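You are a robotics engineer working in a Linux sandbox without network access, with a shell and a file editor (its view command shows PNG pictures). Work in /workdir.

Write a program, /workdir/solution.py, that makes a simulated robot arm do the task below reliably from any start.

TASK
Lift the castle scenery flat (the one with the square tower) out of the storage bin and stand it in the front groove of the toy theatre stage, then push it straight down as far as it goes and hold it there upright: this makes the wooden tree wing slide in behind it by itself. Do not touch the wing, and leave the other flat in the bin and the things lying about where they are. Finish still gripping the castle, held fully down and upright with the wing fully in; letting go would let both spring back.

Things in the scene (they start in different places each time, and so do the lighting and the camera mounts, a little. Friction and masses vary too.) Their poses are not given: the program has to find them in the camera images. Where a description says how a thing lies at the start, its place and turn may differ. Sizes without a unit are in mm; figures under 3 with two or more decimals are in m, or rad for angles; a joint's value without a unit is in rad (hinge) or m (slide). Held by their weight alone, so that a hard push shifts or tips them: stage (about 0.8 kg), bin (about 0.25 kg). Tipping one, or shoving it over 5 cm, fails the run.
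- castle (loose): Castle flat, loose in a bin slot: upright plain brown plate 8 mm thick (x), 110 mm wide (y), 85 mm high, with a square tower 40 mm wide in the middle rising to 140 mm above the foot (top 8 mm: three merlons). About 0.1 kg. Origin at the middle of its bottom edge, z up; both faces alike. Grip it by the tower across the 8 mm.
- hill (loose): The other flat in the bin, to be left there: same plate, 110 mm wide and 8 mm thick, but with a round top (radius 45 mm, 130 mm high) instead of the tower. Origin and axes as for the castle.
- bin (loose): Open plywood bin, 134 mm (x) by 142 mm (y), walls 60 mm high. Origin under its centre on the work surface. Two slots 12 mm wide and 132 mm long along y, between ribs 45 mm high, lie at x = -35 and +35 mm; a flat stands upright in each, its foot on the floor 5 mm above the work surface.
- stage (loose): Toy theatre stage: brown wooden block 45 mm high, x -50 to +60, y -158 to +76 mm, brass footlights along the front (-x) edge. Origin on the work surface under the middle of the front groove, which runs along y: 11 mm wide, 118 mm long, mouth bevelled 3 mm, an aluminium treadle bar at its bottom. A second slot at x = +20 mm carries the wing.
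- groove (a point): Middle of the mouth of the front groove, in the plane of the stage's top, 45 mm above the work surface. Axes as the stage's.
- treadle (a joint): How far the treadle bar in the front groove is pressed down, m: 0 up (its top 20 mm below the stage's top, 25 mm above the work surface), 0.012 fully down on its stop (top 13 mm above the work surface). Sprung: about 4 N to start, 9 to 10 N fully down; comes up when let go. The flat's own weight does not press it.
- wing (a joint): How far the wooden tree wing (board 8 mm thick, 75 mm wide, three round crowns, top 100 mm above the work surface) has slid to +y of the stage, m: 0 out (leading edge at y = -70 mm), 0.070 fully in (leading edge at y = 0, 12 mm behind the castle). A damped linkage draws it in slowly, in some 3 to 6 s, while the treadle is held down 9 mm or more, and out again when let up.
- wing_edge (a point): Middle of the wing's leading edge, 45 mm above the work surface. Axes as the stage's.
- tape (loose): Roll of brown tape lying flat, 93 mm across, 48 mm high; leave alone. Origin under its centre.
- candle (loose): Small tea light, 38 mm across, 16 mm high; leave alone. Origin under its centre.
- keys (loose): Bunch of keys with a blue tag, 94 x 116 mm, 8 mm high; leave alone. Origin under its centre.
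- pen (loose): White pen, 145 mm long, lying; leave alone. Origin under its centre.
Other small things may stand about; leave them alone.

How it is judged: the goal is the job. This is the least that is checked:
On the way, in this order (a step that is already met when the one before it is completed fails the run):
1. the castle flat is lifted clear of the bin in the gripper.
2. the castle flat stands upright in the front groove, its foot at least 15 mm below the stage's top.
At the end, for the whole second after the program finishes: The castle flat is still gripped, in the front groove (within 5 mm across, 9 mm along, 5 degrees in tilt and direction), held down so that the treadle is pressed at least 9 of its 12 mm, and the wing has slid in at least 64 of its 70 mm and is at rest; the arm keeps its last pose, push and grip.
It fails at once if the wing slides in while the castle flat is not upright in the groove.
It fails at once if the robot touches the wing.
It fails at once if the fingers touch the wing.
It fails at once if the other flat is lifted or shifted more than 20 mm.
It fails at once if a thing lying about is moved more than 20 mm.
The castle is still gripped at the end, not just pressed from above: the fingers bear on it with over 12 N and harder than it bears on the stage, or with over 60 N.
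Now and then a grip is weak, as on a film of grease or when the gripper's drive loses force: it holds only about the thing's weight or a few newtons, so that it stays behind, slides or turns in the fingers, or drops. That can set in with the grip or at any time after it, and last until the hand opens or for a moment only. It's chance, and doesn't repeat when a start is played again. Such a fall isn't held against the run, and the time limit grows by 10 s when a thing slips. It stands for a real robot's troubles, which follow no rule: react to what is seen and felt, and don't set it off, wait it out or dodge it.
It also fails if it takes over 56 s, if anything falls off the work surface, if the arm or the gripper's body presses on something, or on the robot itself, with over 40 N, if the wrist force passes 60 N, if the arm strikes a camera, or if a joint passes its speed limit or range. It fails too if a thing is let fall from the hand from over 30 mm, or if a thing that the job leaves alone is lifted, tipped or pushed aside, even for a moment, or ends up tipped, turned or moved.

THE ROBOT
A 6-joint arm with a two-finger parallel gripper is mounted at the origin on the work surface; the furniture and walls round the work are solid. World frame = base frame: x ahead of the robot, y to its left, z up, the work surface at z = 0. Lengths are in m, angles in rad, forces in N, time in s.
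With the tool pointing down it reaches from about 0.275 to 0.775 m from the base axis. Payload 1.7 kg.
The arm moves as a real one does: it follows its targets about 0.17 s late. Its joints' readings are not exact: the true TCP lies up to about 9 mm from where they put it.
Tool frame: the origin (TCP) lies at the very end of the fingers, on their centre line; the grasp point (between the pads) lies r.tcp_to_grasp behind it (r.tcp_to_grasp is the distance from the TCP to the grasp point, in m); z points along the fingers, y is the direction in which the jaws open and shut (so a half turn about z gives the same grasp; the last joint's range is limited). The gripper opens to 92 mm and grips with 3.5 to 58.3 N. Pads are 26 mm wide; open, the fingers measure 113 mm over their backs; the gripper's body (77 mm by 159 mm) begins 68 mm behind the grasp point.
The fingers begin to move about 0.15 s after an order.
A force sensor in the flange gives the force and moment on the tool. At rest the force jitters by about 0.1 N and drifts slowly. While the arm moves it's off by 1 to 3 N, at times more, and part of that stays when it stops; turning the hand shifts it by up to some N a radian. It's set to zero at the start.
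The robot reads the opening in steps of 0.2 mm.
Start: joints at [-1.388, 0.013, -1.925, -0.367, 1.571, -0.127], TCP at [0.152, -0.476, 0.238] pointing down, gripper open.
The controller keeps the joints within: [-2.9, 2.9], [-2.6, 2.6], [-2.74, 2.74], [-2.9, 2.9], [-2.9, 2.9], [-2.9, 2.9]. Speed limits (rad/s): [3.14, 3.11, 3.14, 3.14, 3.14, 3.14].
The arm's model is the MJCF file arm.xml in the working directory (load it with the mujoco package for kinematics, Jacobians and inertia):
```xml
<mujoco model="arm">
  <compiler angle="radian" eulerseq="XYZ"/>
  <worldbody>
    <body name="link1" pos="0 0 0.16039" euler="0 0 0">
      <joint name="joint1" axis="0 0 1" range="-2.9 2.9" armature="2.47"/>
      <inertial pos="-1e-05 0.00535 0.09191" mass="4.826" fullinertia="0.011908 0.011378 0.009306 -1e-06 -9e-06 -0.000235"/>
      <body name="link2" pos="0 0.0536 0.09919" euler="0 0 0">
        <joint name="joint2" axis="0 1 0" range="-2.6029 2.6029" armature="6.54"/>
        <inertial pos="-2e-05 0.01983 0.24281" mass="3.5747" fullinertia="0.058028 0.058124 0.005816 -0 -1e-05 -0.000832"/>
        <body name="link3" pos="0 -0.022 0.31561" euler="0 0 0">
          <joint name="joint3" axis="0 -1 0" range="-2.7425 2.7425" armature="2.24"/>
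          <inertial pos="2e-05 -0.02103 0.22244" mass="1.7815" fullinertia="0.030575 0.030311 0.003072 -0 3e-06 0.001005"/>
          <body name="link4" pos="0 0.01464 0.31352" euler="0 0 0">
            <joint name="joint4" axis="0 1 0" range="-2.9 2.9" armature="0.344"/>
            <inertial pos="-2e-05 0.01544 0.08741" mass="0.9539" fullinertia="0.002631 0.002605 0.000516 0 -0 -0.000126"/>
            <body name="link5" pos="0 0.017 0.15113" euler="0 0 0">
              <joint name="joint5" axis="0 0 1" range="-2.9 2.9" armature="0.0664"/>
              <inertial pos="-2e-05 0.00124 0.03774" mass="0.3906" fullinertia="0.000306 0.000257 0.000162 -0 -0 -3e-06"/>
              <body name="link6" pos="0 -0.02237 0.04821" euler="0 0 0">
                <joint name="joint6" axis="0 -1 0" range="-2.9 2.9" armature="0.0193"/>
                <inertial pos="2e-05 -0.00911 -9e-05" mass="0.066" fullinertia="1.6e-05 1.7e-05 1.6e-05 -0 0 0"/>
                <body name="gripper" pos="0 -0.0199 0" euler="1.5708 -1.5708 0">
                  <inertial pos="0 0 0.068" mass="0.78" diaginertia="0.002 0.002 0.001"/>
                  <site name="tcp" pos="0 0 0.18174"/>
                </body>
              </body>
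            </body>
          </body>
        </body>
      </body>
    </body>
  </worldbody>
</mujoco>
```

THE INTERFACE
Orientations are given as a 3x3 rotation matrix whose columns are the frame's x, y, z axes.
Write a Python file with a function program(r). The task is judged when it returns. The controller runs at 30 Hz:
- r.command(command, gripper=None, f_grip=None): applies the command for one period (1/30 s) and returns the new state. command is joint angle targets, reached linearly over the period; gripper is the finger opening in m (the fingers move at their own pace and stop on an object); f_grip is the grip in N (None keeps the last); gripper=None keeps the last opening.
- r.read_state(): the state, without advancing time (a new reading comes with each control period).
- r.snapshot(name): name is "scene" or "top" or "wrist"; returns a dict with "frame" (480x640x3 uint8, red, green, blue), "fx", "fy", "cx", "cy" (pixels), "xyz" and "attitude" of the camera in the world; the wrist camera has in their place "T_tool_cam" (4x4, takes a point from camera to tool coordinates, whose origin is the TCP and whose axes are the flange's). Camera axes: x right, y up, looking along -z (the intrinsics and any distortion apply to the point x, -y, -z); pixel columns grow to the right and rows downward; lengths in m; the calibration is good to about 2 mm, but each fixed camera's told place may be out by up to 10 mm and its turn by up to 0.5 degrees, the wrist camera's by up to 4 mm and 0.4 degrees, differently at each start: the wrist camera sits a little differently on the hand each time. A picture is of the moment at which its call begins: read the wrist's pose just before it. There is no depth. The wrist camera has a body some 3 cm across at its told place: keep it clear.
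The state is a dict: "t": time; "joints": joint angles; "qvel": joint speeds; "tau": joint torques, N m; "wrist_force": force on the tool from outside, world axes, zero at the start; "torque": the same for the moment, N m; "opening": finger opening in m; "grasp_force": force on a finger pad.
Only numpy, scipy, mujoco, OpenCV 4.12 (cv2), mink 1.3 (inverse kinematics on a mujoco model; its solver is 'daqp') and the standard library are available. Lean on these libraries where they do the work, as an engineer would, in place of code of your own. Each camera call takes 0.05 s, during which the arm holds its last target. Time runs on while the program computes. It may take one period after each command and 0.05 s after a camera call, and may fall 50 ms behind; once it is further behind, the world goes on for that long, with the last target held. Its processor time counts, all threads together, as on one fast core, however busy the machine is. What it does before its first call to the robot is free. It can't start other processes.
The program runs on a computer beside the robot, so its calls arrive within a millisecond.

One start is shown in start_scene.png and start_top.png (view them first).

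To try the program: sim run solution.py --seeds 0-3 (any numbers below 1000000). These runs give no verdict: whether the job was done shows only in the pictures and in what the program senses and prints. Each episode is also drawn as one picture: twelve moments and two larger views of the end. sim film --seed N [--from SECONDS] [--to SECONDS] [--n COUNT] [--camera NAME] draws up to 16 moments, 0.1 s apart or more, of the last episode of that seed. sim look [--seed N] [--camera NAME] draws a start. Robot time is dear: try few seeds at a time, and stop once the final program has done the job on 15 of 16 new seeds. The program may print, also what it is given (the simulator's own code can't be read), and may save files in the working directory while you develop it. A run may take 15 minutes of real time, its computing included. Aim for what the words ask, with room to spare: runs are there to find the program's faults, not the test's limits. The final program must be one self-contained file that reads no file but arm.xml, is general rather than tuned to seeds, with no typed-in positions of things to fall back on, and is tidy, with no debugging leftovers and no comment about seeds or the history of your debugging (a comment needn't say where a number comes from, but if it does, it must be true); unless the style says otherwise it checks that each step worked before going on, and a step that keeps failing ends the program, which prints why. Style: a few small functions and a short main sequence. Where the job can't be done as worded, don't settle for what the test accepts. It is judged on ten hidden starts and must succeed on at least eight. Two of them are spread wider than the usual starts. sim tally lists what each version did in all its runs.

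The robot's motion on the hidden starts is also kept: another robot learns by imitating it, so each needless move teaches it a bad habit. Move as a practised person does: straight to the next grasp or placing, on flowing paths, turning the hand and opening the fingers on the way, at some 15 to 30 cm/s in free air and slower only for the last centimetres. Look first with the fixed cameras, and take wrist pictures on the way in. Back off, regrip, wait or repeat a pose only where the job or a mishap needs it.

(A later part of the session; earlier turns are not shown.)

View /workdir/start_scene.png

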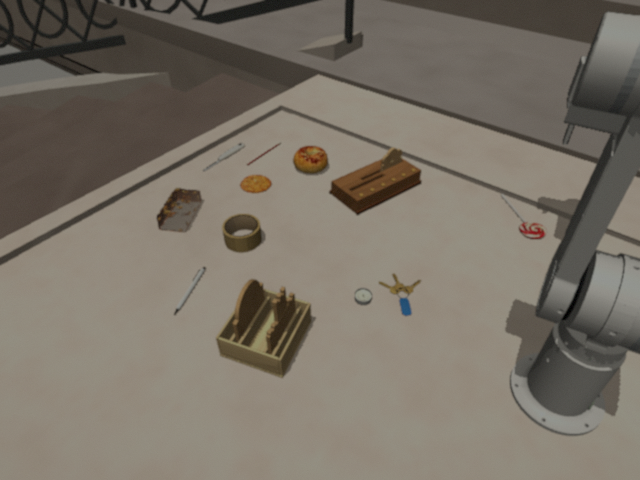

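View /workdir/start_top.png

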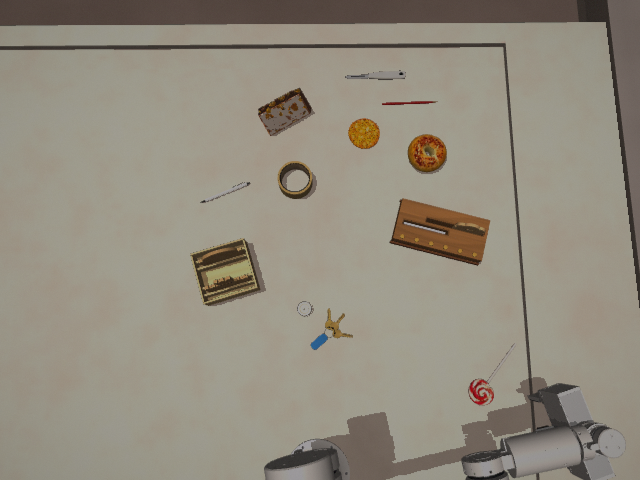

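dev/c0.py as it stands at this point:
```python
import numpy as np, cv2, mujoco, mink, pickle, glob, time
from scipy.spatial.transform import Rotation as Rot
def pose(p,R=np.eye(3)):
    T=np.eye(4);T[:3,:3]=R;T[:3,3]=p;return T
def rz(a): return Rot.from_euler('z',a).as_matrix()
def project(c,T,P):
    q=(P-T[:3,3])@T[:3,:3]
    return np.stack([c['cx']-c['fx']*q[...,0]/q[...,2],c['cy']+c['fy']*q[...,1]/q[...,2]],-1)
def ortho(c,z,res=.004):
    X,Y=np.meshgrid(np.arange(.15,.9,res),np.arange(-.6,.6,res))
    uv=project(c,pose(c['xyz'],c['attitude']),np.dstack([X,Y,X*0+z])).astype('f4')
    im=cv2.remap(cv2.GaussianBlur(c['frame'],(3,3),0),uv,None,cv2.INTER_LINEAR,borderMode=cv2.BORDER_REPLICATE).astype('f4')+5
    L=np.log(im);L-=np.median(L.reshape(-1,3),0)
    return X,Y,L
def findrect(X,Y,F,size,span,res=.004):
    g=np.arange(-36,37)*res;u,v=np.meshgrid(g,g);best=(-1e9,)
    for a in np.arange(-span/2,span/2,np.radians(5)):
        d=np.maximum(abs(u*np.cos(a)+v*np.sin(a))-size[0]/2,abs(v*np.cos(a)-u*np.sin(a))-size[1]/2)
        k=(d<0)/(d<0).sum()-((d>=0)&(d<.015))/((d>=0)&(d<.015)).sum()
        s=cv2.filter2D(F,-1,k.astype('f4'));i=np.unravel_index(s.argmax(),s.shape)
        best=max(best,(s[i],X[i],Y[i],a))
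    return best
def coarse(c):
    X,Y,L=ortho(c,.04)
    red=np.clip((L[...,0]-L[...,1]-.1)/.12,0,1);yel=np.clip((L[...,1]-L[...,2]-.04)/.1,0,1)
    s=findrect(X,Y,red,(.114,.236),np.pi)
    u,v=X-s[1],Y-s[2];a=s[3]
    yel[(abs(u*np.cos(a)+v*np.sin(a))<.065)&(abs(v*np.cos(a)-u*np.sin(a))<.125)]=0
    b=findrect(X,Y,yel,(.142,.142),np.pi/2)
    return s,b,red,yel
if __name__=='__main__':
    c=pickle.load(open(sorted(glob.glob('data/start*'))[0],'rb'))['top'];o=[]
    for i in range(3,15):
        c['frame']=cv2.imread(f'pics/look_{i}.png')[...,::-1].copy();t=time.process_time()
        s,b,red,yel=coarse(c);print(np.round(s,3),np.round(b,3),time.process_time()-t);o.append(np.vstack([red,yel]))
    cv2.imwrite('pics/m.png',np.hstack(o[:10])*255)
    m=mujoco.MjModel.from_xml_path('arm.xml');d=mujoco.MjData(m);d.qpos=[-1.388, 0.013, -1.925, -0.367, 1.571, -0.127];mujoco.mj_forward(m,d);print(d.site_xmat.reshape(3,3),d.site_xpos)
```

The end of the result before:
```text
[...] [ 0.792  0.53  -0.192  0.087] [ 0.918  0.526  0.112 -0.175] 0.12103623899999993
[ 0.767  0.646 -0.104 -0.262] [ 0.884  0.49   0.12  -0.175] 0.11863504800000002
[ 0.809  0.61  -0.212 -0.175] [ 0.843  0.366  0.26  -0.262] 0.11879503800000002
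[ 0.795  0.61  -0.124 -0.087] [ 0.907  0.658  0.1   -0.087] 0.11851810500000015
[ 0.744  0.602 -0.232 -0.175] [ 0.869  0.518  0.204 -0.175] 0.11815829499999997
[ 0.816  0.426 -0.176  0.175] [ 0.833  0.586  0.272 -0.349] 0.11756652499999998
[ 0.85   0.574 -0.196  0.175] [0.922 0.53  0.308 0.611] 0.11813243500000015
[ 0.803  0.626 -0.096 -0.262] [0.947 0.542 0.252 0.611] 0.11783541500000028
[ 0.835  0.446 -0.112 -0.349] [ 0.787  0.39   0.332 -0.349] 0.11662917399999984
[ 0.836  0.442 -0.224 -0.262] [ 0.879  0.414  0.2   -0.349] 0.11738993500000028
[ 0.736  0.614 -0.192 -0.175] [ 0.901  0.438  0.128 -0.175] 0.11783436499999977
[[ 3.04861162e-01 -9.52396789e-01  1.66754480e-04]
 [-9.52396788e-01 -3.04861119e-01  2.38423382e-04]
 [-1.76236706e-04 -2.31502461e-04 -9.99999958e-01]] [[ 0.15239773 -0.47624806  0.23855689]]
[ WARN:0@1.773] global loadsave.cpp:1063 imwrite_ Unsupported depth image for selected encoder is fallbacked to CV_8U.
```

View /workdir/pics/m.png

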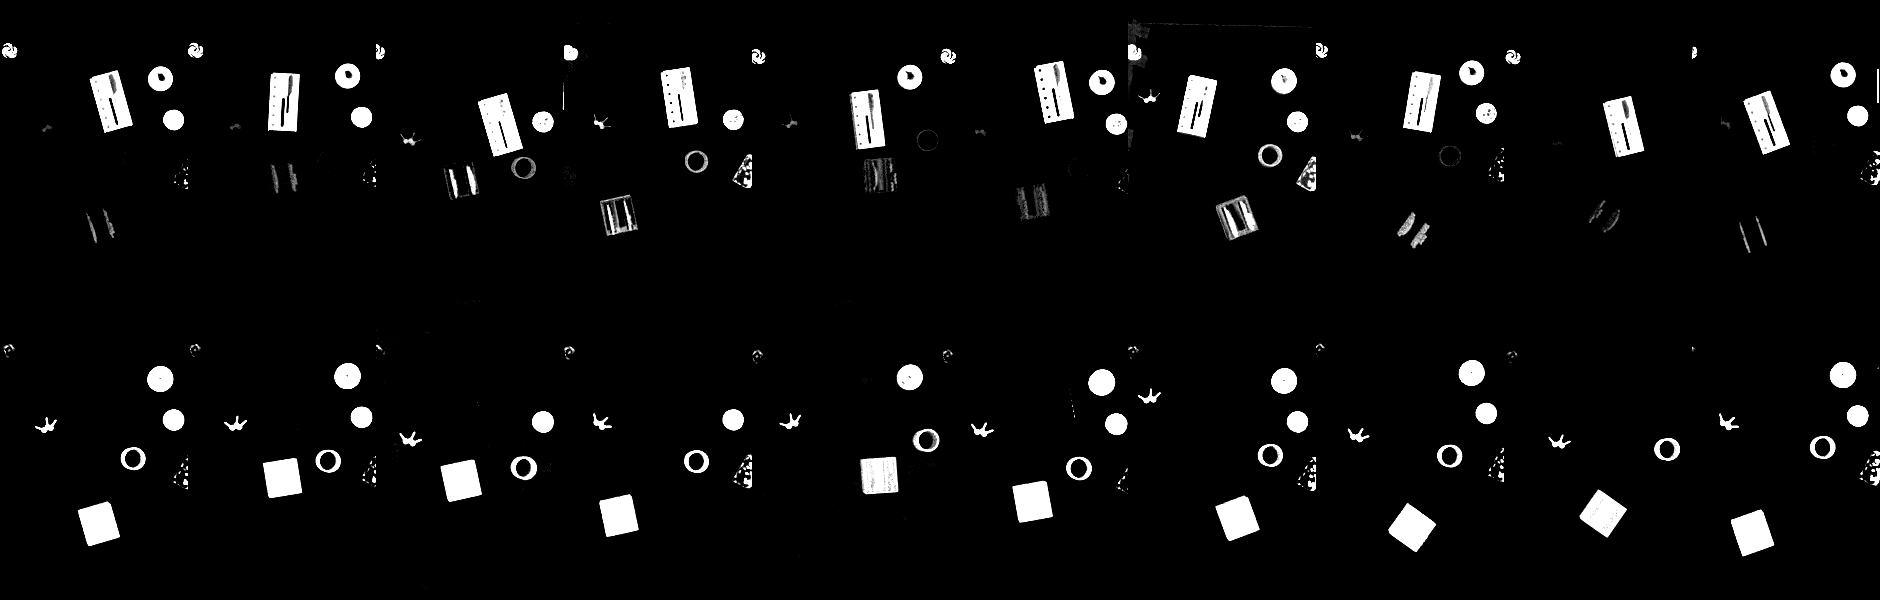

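```bash
cd /workdir; sed '/^if __name__/,$d' dev/c0.py > dev/explore.py; cat >> dev/explore.py <<'E'
m=mujoco.MjModel.from_xml_path('arm.xml');cfg=mink.Configuration(m);task=mink.FrameTask('tcp','site',1.,1.)
def fk(q):
    cfg.update(q);return cfg.get_transform_frame_to_world('tcp','site').as_matrix()
def ik(T,q):
    cfg.update(q);task.set_target(mink.SE3.from_matrix(T))
    for _ in range(3): cfg.integrate_inplace(mink.solve_ik(cfg,[task],1.,'daqp',1e-8,limits=[]),1.)
    return cfg.q
D=np.array([[0,-1,0],[-1,0,0],[0,0,-1.]])
def program(r):
    log=[];pics=[]
    def snap(n,tag):
        s=r.read_state();c=r.snapshot(n);c.update(tag=tag,name=n,state=s,tool=fk(s['joints']));pics.append(c);return c
    top=snap('top','s');snap('scene','s');snap('wrist','s')
    s,b,_,_=coarse(top);print(s,b)
    q=r.read_state()['joints']
    def go(p,a,T,g=None,every=0,tag=''):
        nonlocal q
        A=fk(q);w=Rot.from_matrix(rz(a)@D@A[:3,:3].T).as_rotvec();n=int(T*30)
        for i in range(1,n+10):
            u=min(i/n,1);u=u*u*(3-2*u)
            q=ik(pose(A[:3,3]+u*(p-A[:3,3]),Rot.from_rotvec(u*w).as_matrix()@A[:3,:3]),q)
            st=r.command(q,g);log.append((q,st))
            if every and i%every==0: snap('wrist',tag+'mov')
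        snap('wrist',tag)
    S=np.array([s[1],s[2],0])+rz(s[3])@[-.005,.041,0];B=np.array([b[1],b[2],0])
    go(S+[0,0,.24],s[3],2.2,None,22,'stage24')
    go(B+rz(b[3])@[-.035,0,.22],b[3],2,.04,15,'bin22')
    go(B+rz(b[3])@[-.035,0,.165],b[3],.6,.04,0,'bin165')
    go(B+rz(b[3])@[-.035,0,.24],b[3],.6,.008,0,'bin24')
    go(S+[0,0,.2],s[3],2,.008,0,'stage20')
    go(S+[0,0,.13],s[3],.8,.008,0,'stage13');snap('scene','e');snap('top','e')
    pickle.dump((pics,log),open('data/ex_%.3f.pkl'%top['xyz'][0],'wb'))
E
sim run dev/explore.py --seeds 0; cat > dev/v.py <<'E'
import pickle,sys,cv2,numpy as np
pics,log=pickle.load(open(sys.argv[1],'rb'))[:2]
print([(i,p['tag']) for i,p in enumerate(pics)])
ims=[pics[int(i)]['frame'][...,::-1] for i in sys.argv[2:]]
while len(ims)%3: ims.append(ims[0]*0)
cv2.imwrite('pics/m.png',np.vstack([np.hstack(ims[i:i+3]) for i in range(0,len(ims),3)]))
E
python dev/v.py data/ex_0.347.pkl 5 6 8 11 12 13 14 15 16
```

View /workdir/pics/m.png

```text
seed 0: ran (12.29 s, 0.09 s of it while the program computed)
  peaks (forces smoothed over 0.04 s; joint_speed as a share of its limit): {'wrist_N': 1.13, 'joint_speed': 0.34}
  printed:
    (np.float32(0.7626429), np.float64(0.5180000000000003), np.float64(-0.2599999999999997), np.float64(-0.3490658503988673)) (np.float32(0.8743256), np.float64(0.5860000000000004), np.float64(0.18800000000000072), np.float64(0.1745329251994331))
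seed 0 drawn, picture: /workdir/pics/film_5_0.png
1 run
[(0, 's'), (1, 's'), (2, 's'), (3, 'stage24mov'), (4, 'stage24mov'), (5, 'stage24mov'), (6, 'stage24'), (7, 'bin22mov'), (8, 'bin22mov'), (9, 'bin22mov'), (10, 'bin22mov'), (11, 'bin22'), (12, 'bin165'), (13, 'bin24'), (14, 'stage20'), (15, 'stage13'), (16, 'e'), (17, 'e')]
```

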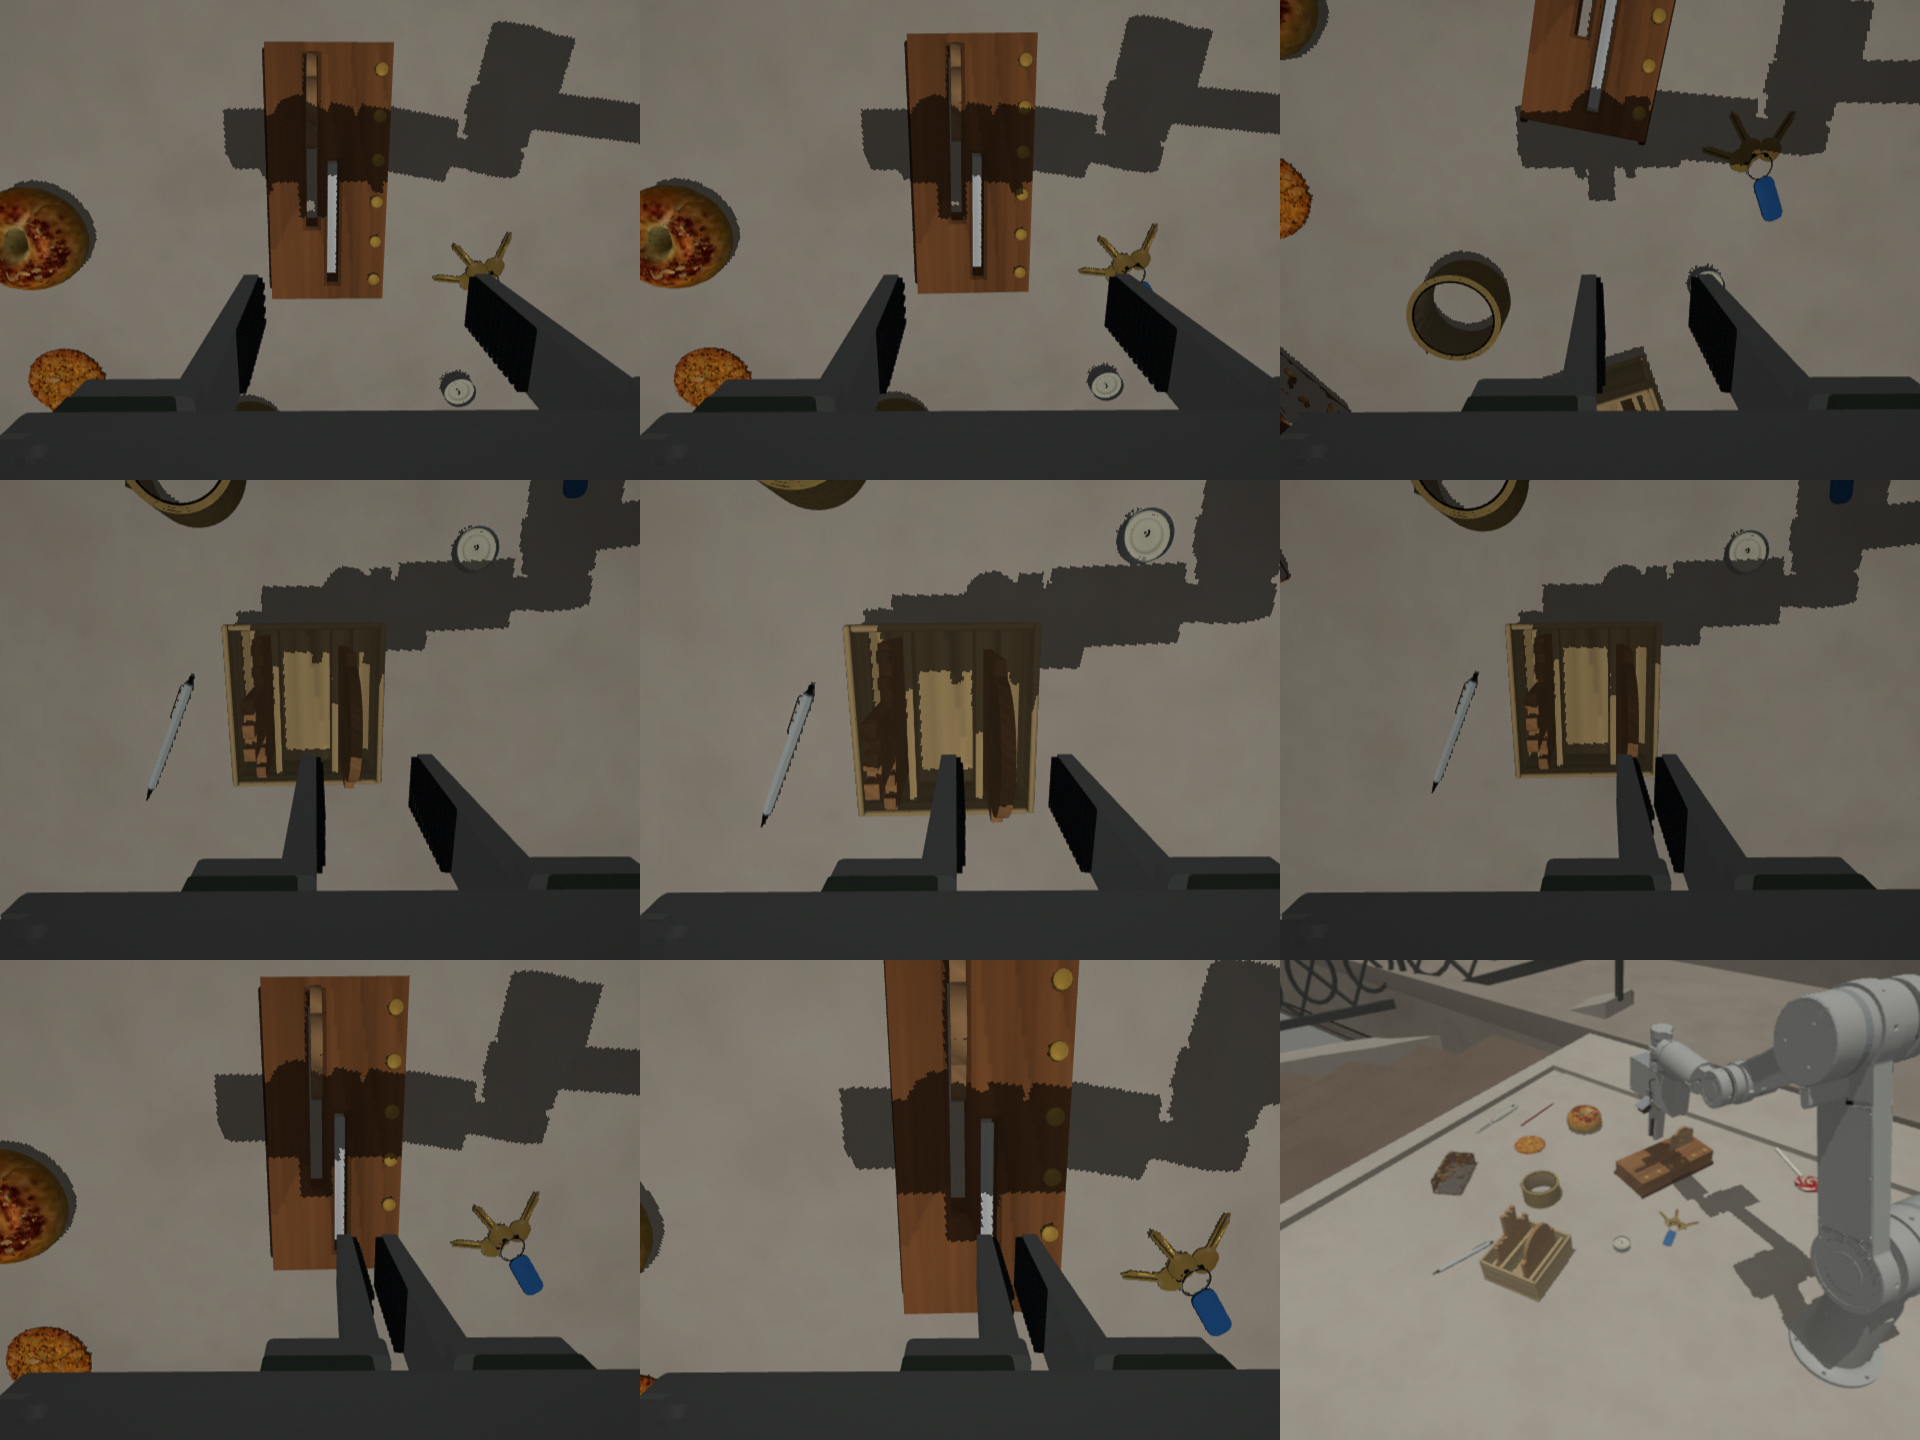

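```bash
cd /workdir; cat > dev/v2.py <<'E'
import pickle,sys,cv2,numpy as np
pics,log=pickle.load(open('data/ex_0.347.pkl','rb'))
rows=[]
for i,(x,y) in ((12,(190,130)),(14,(220,10))):
    f=pics[i]['frame'];L=np.log(cv2.GaussianBlur(f.astype('f4'),(0,0),.8)+4)
    ims=[(255*(f[...,::-1]/160.)**.6).clip(0,255),np.dstack([(L[...,0]-L[...,1])*400]*3),np.dstack([(L[...,1]-L[...,2])*400]*3)]
    rows.append(np.hstack([cv2.resize(im[y:y+(220 if i==12 else 310),x:x+220].clip(0,255).astype('u1'),None,fx=3,fy=3,interpolation=cv2.INTER_CUBIC) for im in ims]))
cv2.imwrite('pics/m.png',np.vstack(rows))
t=np.array([s['t'] for q,s in log]);Q=np.array([q for q,s in log]);J=np.array([s['joints'] for q,s in log])
for k in list(range(0,85,3))+list(range(150,180)):print(round(t[k],3),np.round(Q[k]-J[k],4),np.round(log[k][1]['wrist_force'],2),log[k][1]['opening'])
E
python dev/v2.py
```

View /workdir/pics/m.png

```text
0.275 [ 0.0006 -0.0003 -0.0003 -0.      0.0001  0.001 ] [0.01 0.04 0.09] 0.09196
0.375 [ 0.0089 -0.0043 -0.0043  0.      0.      0.0157] [-0.1   0.01  0.29] 0.09196
0.475 [ 0.0235 -0.0122 -0.0116  0.0001  0.0001  0.0367] [-0.35 -0.69 -1.12] 0.09196
0.575 [ 0.0369 -0.0181 -0.016   0.0003  0.0001  0.0597] [-1.13  0.79 -1.92] 0.09196
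0.675 [ 0.0494 -0.0205 -0.0183  0.0007  0.0001  0.0824] [-1.77  0.29 -0.42] 0.09196
0.775 [ 0.0617 -0.0211 -0.019   0.0013  0.0002  0.1033] [-1.85  0.23  0.26] 0.09196
0.875 [ 0.073  -0.0194 -0.0172  0.0019  0.0003  0.1221] [-0.45 -0.05 -0.58] 0.09196
0.975 [ 0.0831 -0.0151 -0.0129  0.0025  0.0003  0.1385] [-0.71 -0.25 -0.55] 0.09196
1.125 [ 0.0754 -0.0058 -0.0044  0.0028  0.0003  0.1278] [ 0.44  0.28 -0.32] 0.09196
1.225 [0.0929 0.0007 0.0019 0.0023 0.0004 0.1531] [ 0.93 -1.04 -0.41] 0.09196
1.325 [0.1007 0.0108 0.0117 0.002  0.0004 0.1662] [ 0.05 -0.68 -0.38] 0.09196
1.425 [0.1032 0.0253 0.0249 0.0017 0.0004 0.1716] [ 1.54 -0.58 -1.53] 0.09196
1.525 [0.1025 0.0364 0.0347 0.0017 0.0004 0.1719] [ 0.89 -0.26  0.47] 0.09196
1.625 [0.0993 0.0447 0.0436 0.0023 0.0003 0.1683] [2.27 0.41 0.66] 0.09196
1.725 [0.0938 0.0512 0.0515 0.0039 0.0003 0.1612] [ 2.58  0.12 -1.11] 0.09196
1.875 [0.0641 0.0429 0.0445 0.0049 0.0002 0.1154] [ 3.33 -0.65 -0.75] 0.09196
1.975 [0.07   0.0526 0.0567 0.0069 0.0002 0.1239] [ 2.64 -1.82 -0.38] 0.09196
2.075 [6.640e-02 5.560e-02 6.100e-02 8.600e-03 1.000e-04 1.183e-01] [ 2.35 -1.65 -0.59] 0.09196
2.175 [5.750e-02 5.270e-02 5.900e-02 9.700e-03 1.000e-04 1.046e-01] [ 2.18 -1.32 -0.53] 0.09196
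2.275 [0.0468 0.0465 0.0533 0.0099 0.0001 0.0869] [ 2.96 -0.96  0.11] 0.09196
2.375 [ 0.0352  0.0378  0.0439  0.0091 -0.      0.0666] [ 2.3  -2.01 -0.72] 0.09196
2.475 [0.0229 0.0267 0.0311 0.0072 0.     0.0442] [ 3.32 -1.74 -0.86] 0.09196
2.625 [ 0.006   0.0091  0.0099  0.0028 -0.      0.0125] [ 4.06 -2.14 -0.68] 0.09196
2.725 [ 0.0021  0.0039  0.0042  0.0013 -0.      0.0042] [ 3.47 -1.98 -1.46] 0.09196
2.825 [ 0.0011  0.0023  0.0025  0.0007 -0.      0.0013] [ 3.3  -2.24 -0.67] 0.09196
2.975 [ 0.0012  0.001   0.0007  0.0002 -0.      0.0003] [ 3.45 -2.3  -0.56] 0.09196
3.075 [ 0.0082 -0.0038 -0.0059 -0.0017 -0.      0.0014] [ 4.1  -2.14 -0.78] 0.09196
3.175 [ 0.0197 -0.0127 -0.0184 -0.0055 -0.      0.0035] [ 3.52 -2.82 -0.43] 0.079376
3.275 [ 0.0319 -0.022  -0.0271 -0.0104 -0.      0.0061] [ 3.41 -2.25  0.14] 0.05445
5.725 [ 0.0003  0.0197 -0.0295 -0.0459 -0.     -0.    ] [ 1.66 -0.91  1.  ] 0.03993
5.758 [ 0.0002  0.023  -0.0331 -0.0511  0.     -0.    ] [ 0.74 -0.03  0.51] 0.03993
5.792 [ 0.0001  0.0259 -0.035  -0.0556  0.      0.    ] [ 1.07 -0.48  0.62] 0.03993
5.825 [ 0.0001  0.028  -0.0356 -0.0591 -0.     -0.    ] [ 0.74 -0.33  0.15] 0.03993
5.858 [ 0.0001  0.0295 -0.0351 -0.0616 -0.     -0.    ] [ 1.18 -0.21  0.06] 0.03993
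5.892 [ 0.0001  0.0303 -0.034  -0.0627 -0.     -0.    ] [ 0.85 -1.21  0.2 ] 0.03993
5.925 [ 0.0001  0.0303 -0.0324 -0.0621 -0.     -0.    ] [ 1.21 -0.29  0.39] 0.03993
5.958 [ 0.0001  0.0294 -0.0302 -0.0599  0.     -0.    ] [ 1.04 -0.31  0.13] 0.03993
5.992 [ 0.0001  0.0277 -0.0275 -0.0561  0.     -0.    ] [ 1.24  1.23 -0.09] 0.03993
6.025 [ 0.0001  0.025  -0.0242 -0.0506 -0.     -0.    ] [ 0.22  0.84 -0.03] 0.03993
6.058 [ 0.0001  0.0211 -0.0203 -0.0435  0.     -0.    ] [ 1.06  0.38 -0.75] 0.03993
6.092 [ 0.0001  0.0163 -0.0158 -0.0348  0.     -0.    ] [ 1.04  0.63 -1.69] 0.03993
6.125 [ 0.0001  0.0113 -0.0114 -0.026  -0.     -0.    ] [ 0.53  0.12 -1.09] 0.03993
6.158 [ 0.0001  0.0072 -0.0078 -0.0189  0.      0.    ] [ 0.26  0.4  -0.71] 0.03993
6.192 [ 0.0001  0.0042 -0.0052 -0.0135  0.     -0.    ] [ 0.85 -0.68 -0.83] 0.03993
6.225 [ 0.0001  0.0022 -0.0035 -0.0097 -0.     -0.    ] [ 0.63 -1.08 -1.06] 0.03993
6.258 [ 0.0001  0.0011 -0.0024 -0.0069 -0.     -0.    ] [ 0.59 -0.52 -1.03] 0.03993
6.292 [ 0.0001  0.0006 -0.0019 -0.0049 -0.     -0.    ] [ 0.67 -0.51 -0.77] 0.03993
6.325 [ 0.0001  0.0006 -0.0017 -0.0034 -0.      0.    ] [ 0.56 -0.23 -0.22] 0.03993
6.358 [ 0.0001  0.0006 -0.0016 -0.0023 -0.     -0.    ] [ 1.02 -0.02 -0.55] 0.03993
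6.392 [ 0.0001  0.0006 -0.0016 -0.0017 -0.     -0.    ] [ 1.09 -0.26 -0.3 ] 0.03993
6.475 [ 0.0001 -0.0006 -0.0003  0.0012 -0.     -0.    ] [ 0.78  0.37 -0.01] 0.03993
6.508 [ 0.0001 -0.0038  0.0025  0.0071  0.     -0.    ] [ 0.5  -0.22 -0.25] 0.03993
6.542 [ 0.0001 -0.0088  0.0067  0.0162  0.      0.    ] [ 0.81 -0.02 -0.38] 0.03993
6.575 [ 0.0001 -0.0152  0.0121  0.0281 -0.      0.    ] [ 0.78 -0.08 -0.46] 0.03993
6.608 [ 0.0001 -0.0226  0.0189  0.0412 -0.     -0.    ] [ 0.98  0.03 -0.32] 0.038962
6.642 [ 0.0001 -0.03    0.0262  0.052  -0.     -0.    ] [ 0.83  0.01 -0.63] 0.034122
6.675 [ 0.0001 -0.0362  0.0331  0.0606  0.     -0.    ] [ 0.33  0.47 -1.36] 0.027346
6.708 [ 0.0001 -0.0407  0.0389  0.068  -0.     -0.    ] [ 1.27  0.52 -1.71] 0.01936
6.742 [ 0.0001 -0.0433  0.0435  0.0748  0.      0.    ] [-0.28  0.02 -1.27] 0.013794
```

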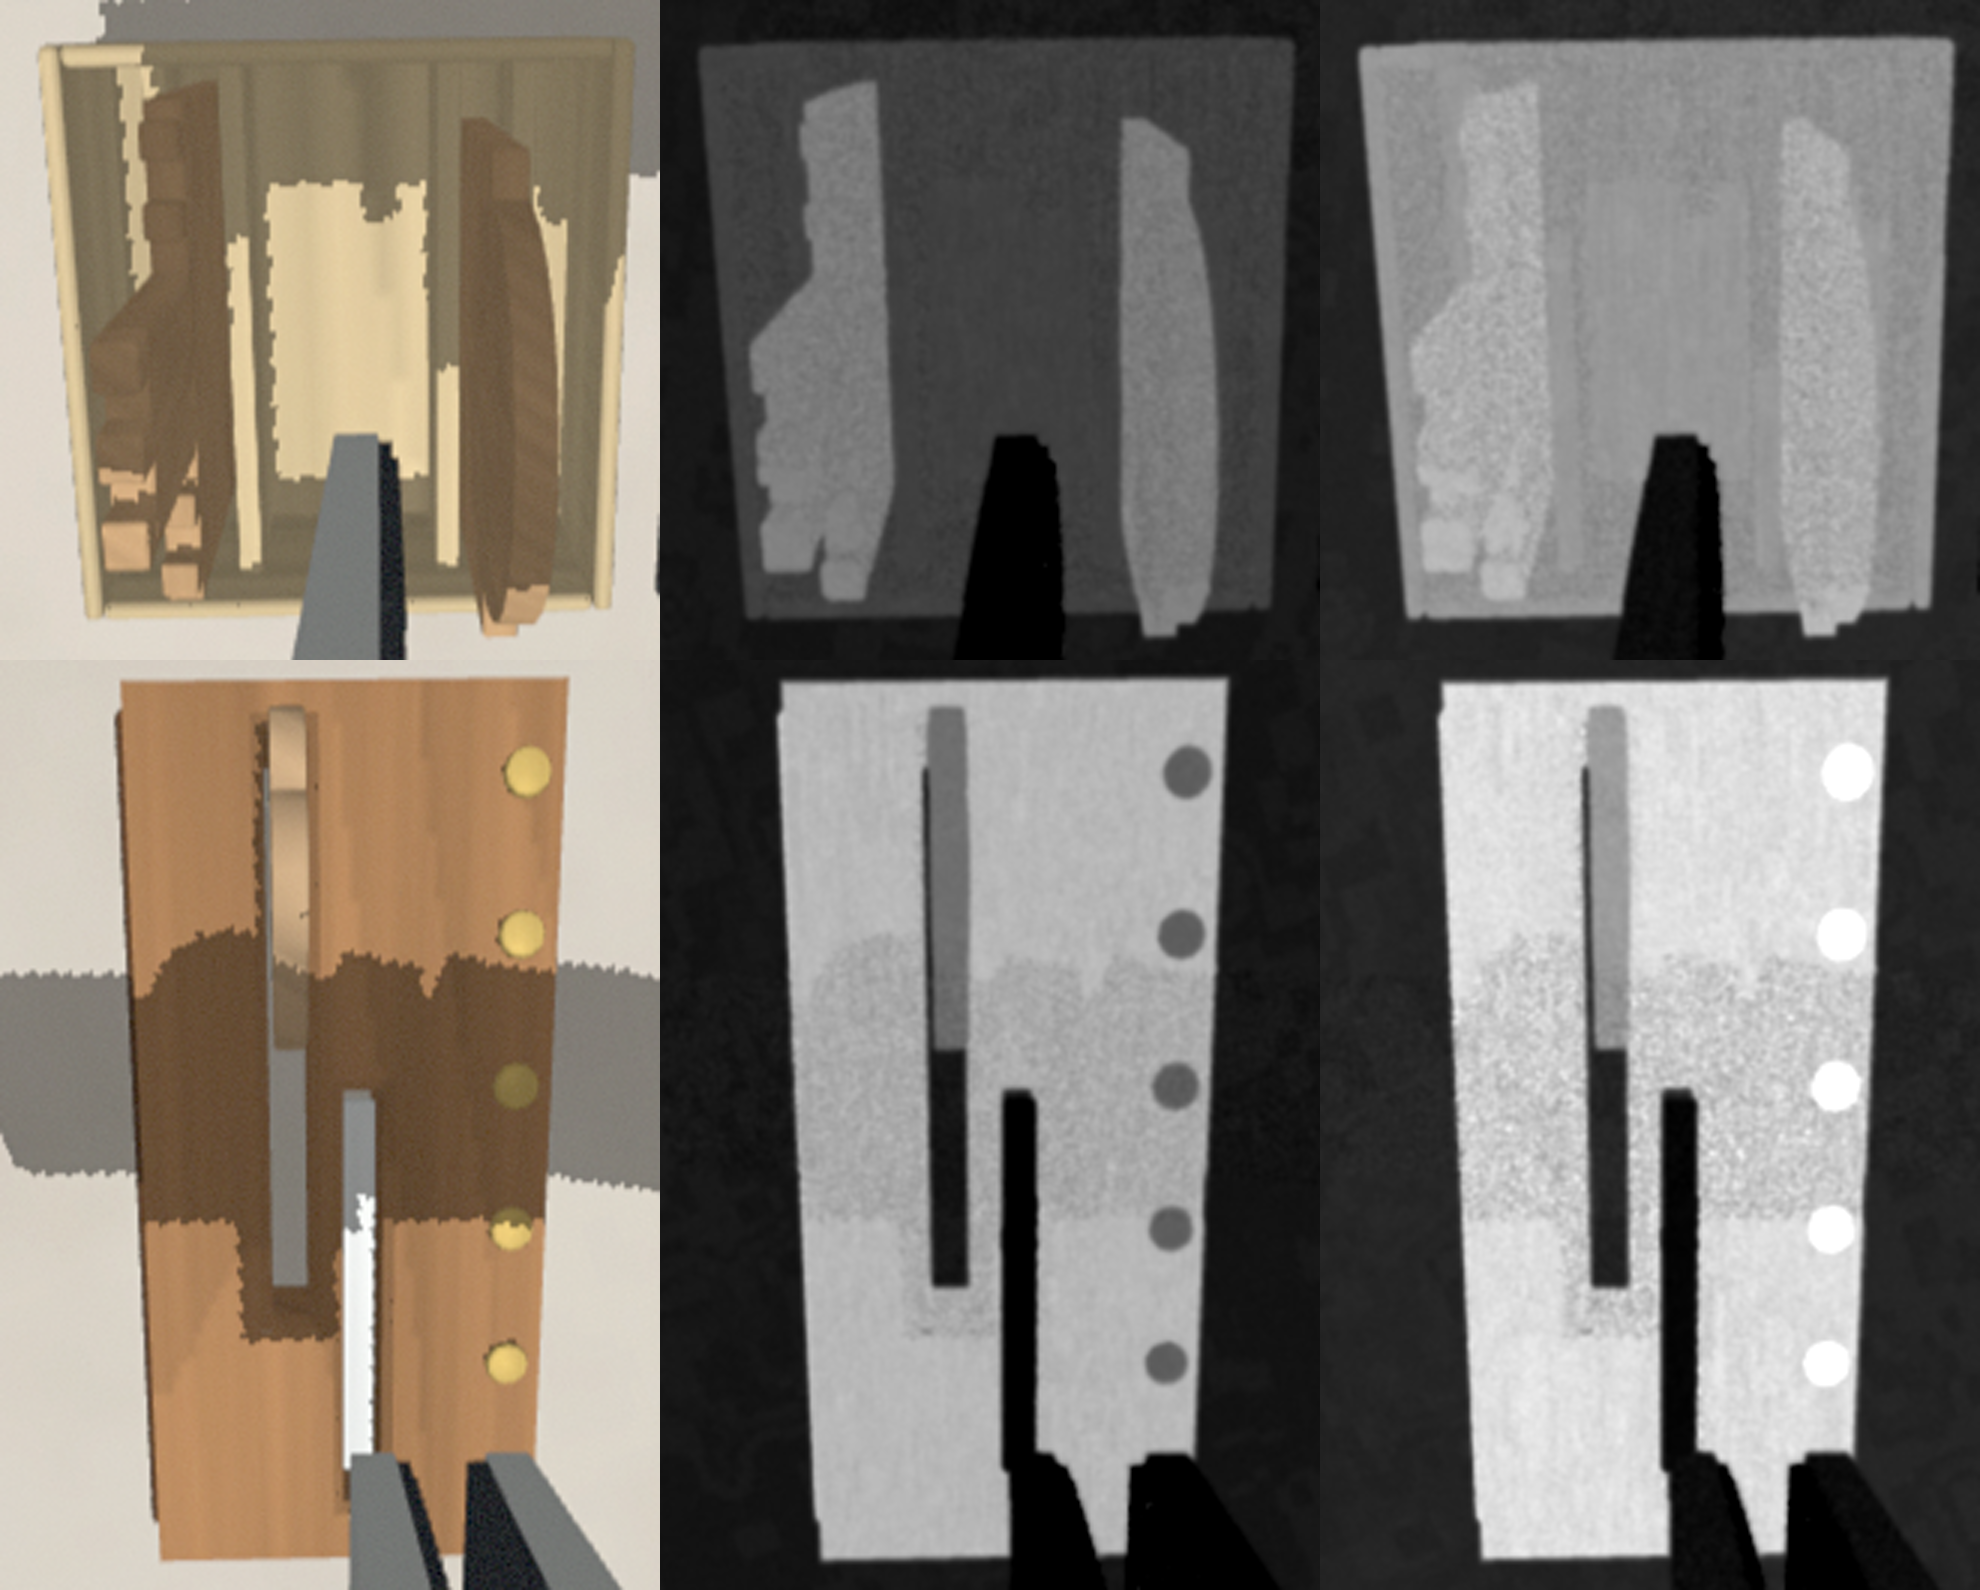

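```bash
cd /workdir; mkdir -p data/look; for s in $(seq 0 39); do for c in wrist; do f=$(sim look --seed $s --camera $c | awk '{print $2}'); mv $f data/look/${c}_$s.png; done; done
cat > dev/v3.py <<'E'
import cv2,numpy as np,pickle
ims=[cv2.imread(f'data/look/wrist_{s}.png') for s in range(40)]
cv2.imwrite('pics/z.png',np.vstack([np.hstack([im[200:440:,140:620][::2,::2] for im in ims[i:i+8]]) for i in range(0,40,8)]))
pics,log=pickle.load(open('data/ex_0.347.pkl','rb'))
o=[]
for i in (2,11,13):
    f=pics[i]['frame'][260:420,150:630,::-1];o.append(cv2.resize((255*(f/160.)**.5).clip(0,255).astype('u1'),None,fx=4,fy=4,interpolation=cv2.INTER_CUBIC));print(pics[i]['state']['opening'])
cv2.imwrite('pics/m.png',np.vstack(o))
E
python dev/v3.py
```

View /workdir/pics/m.png

View /workdir/pics/z.png

```text
0.09196
0.03993
0.007986
```

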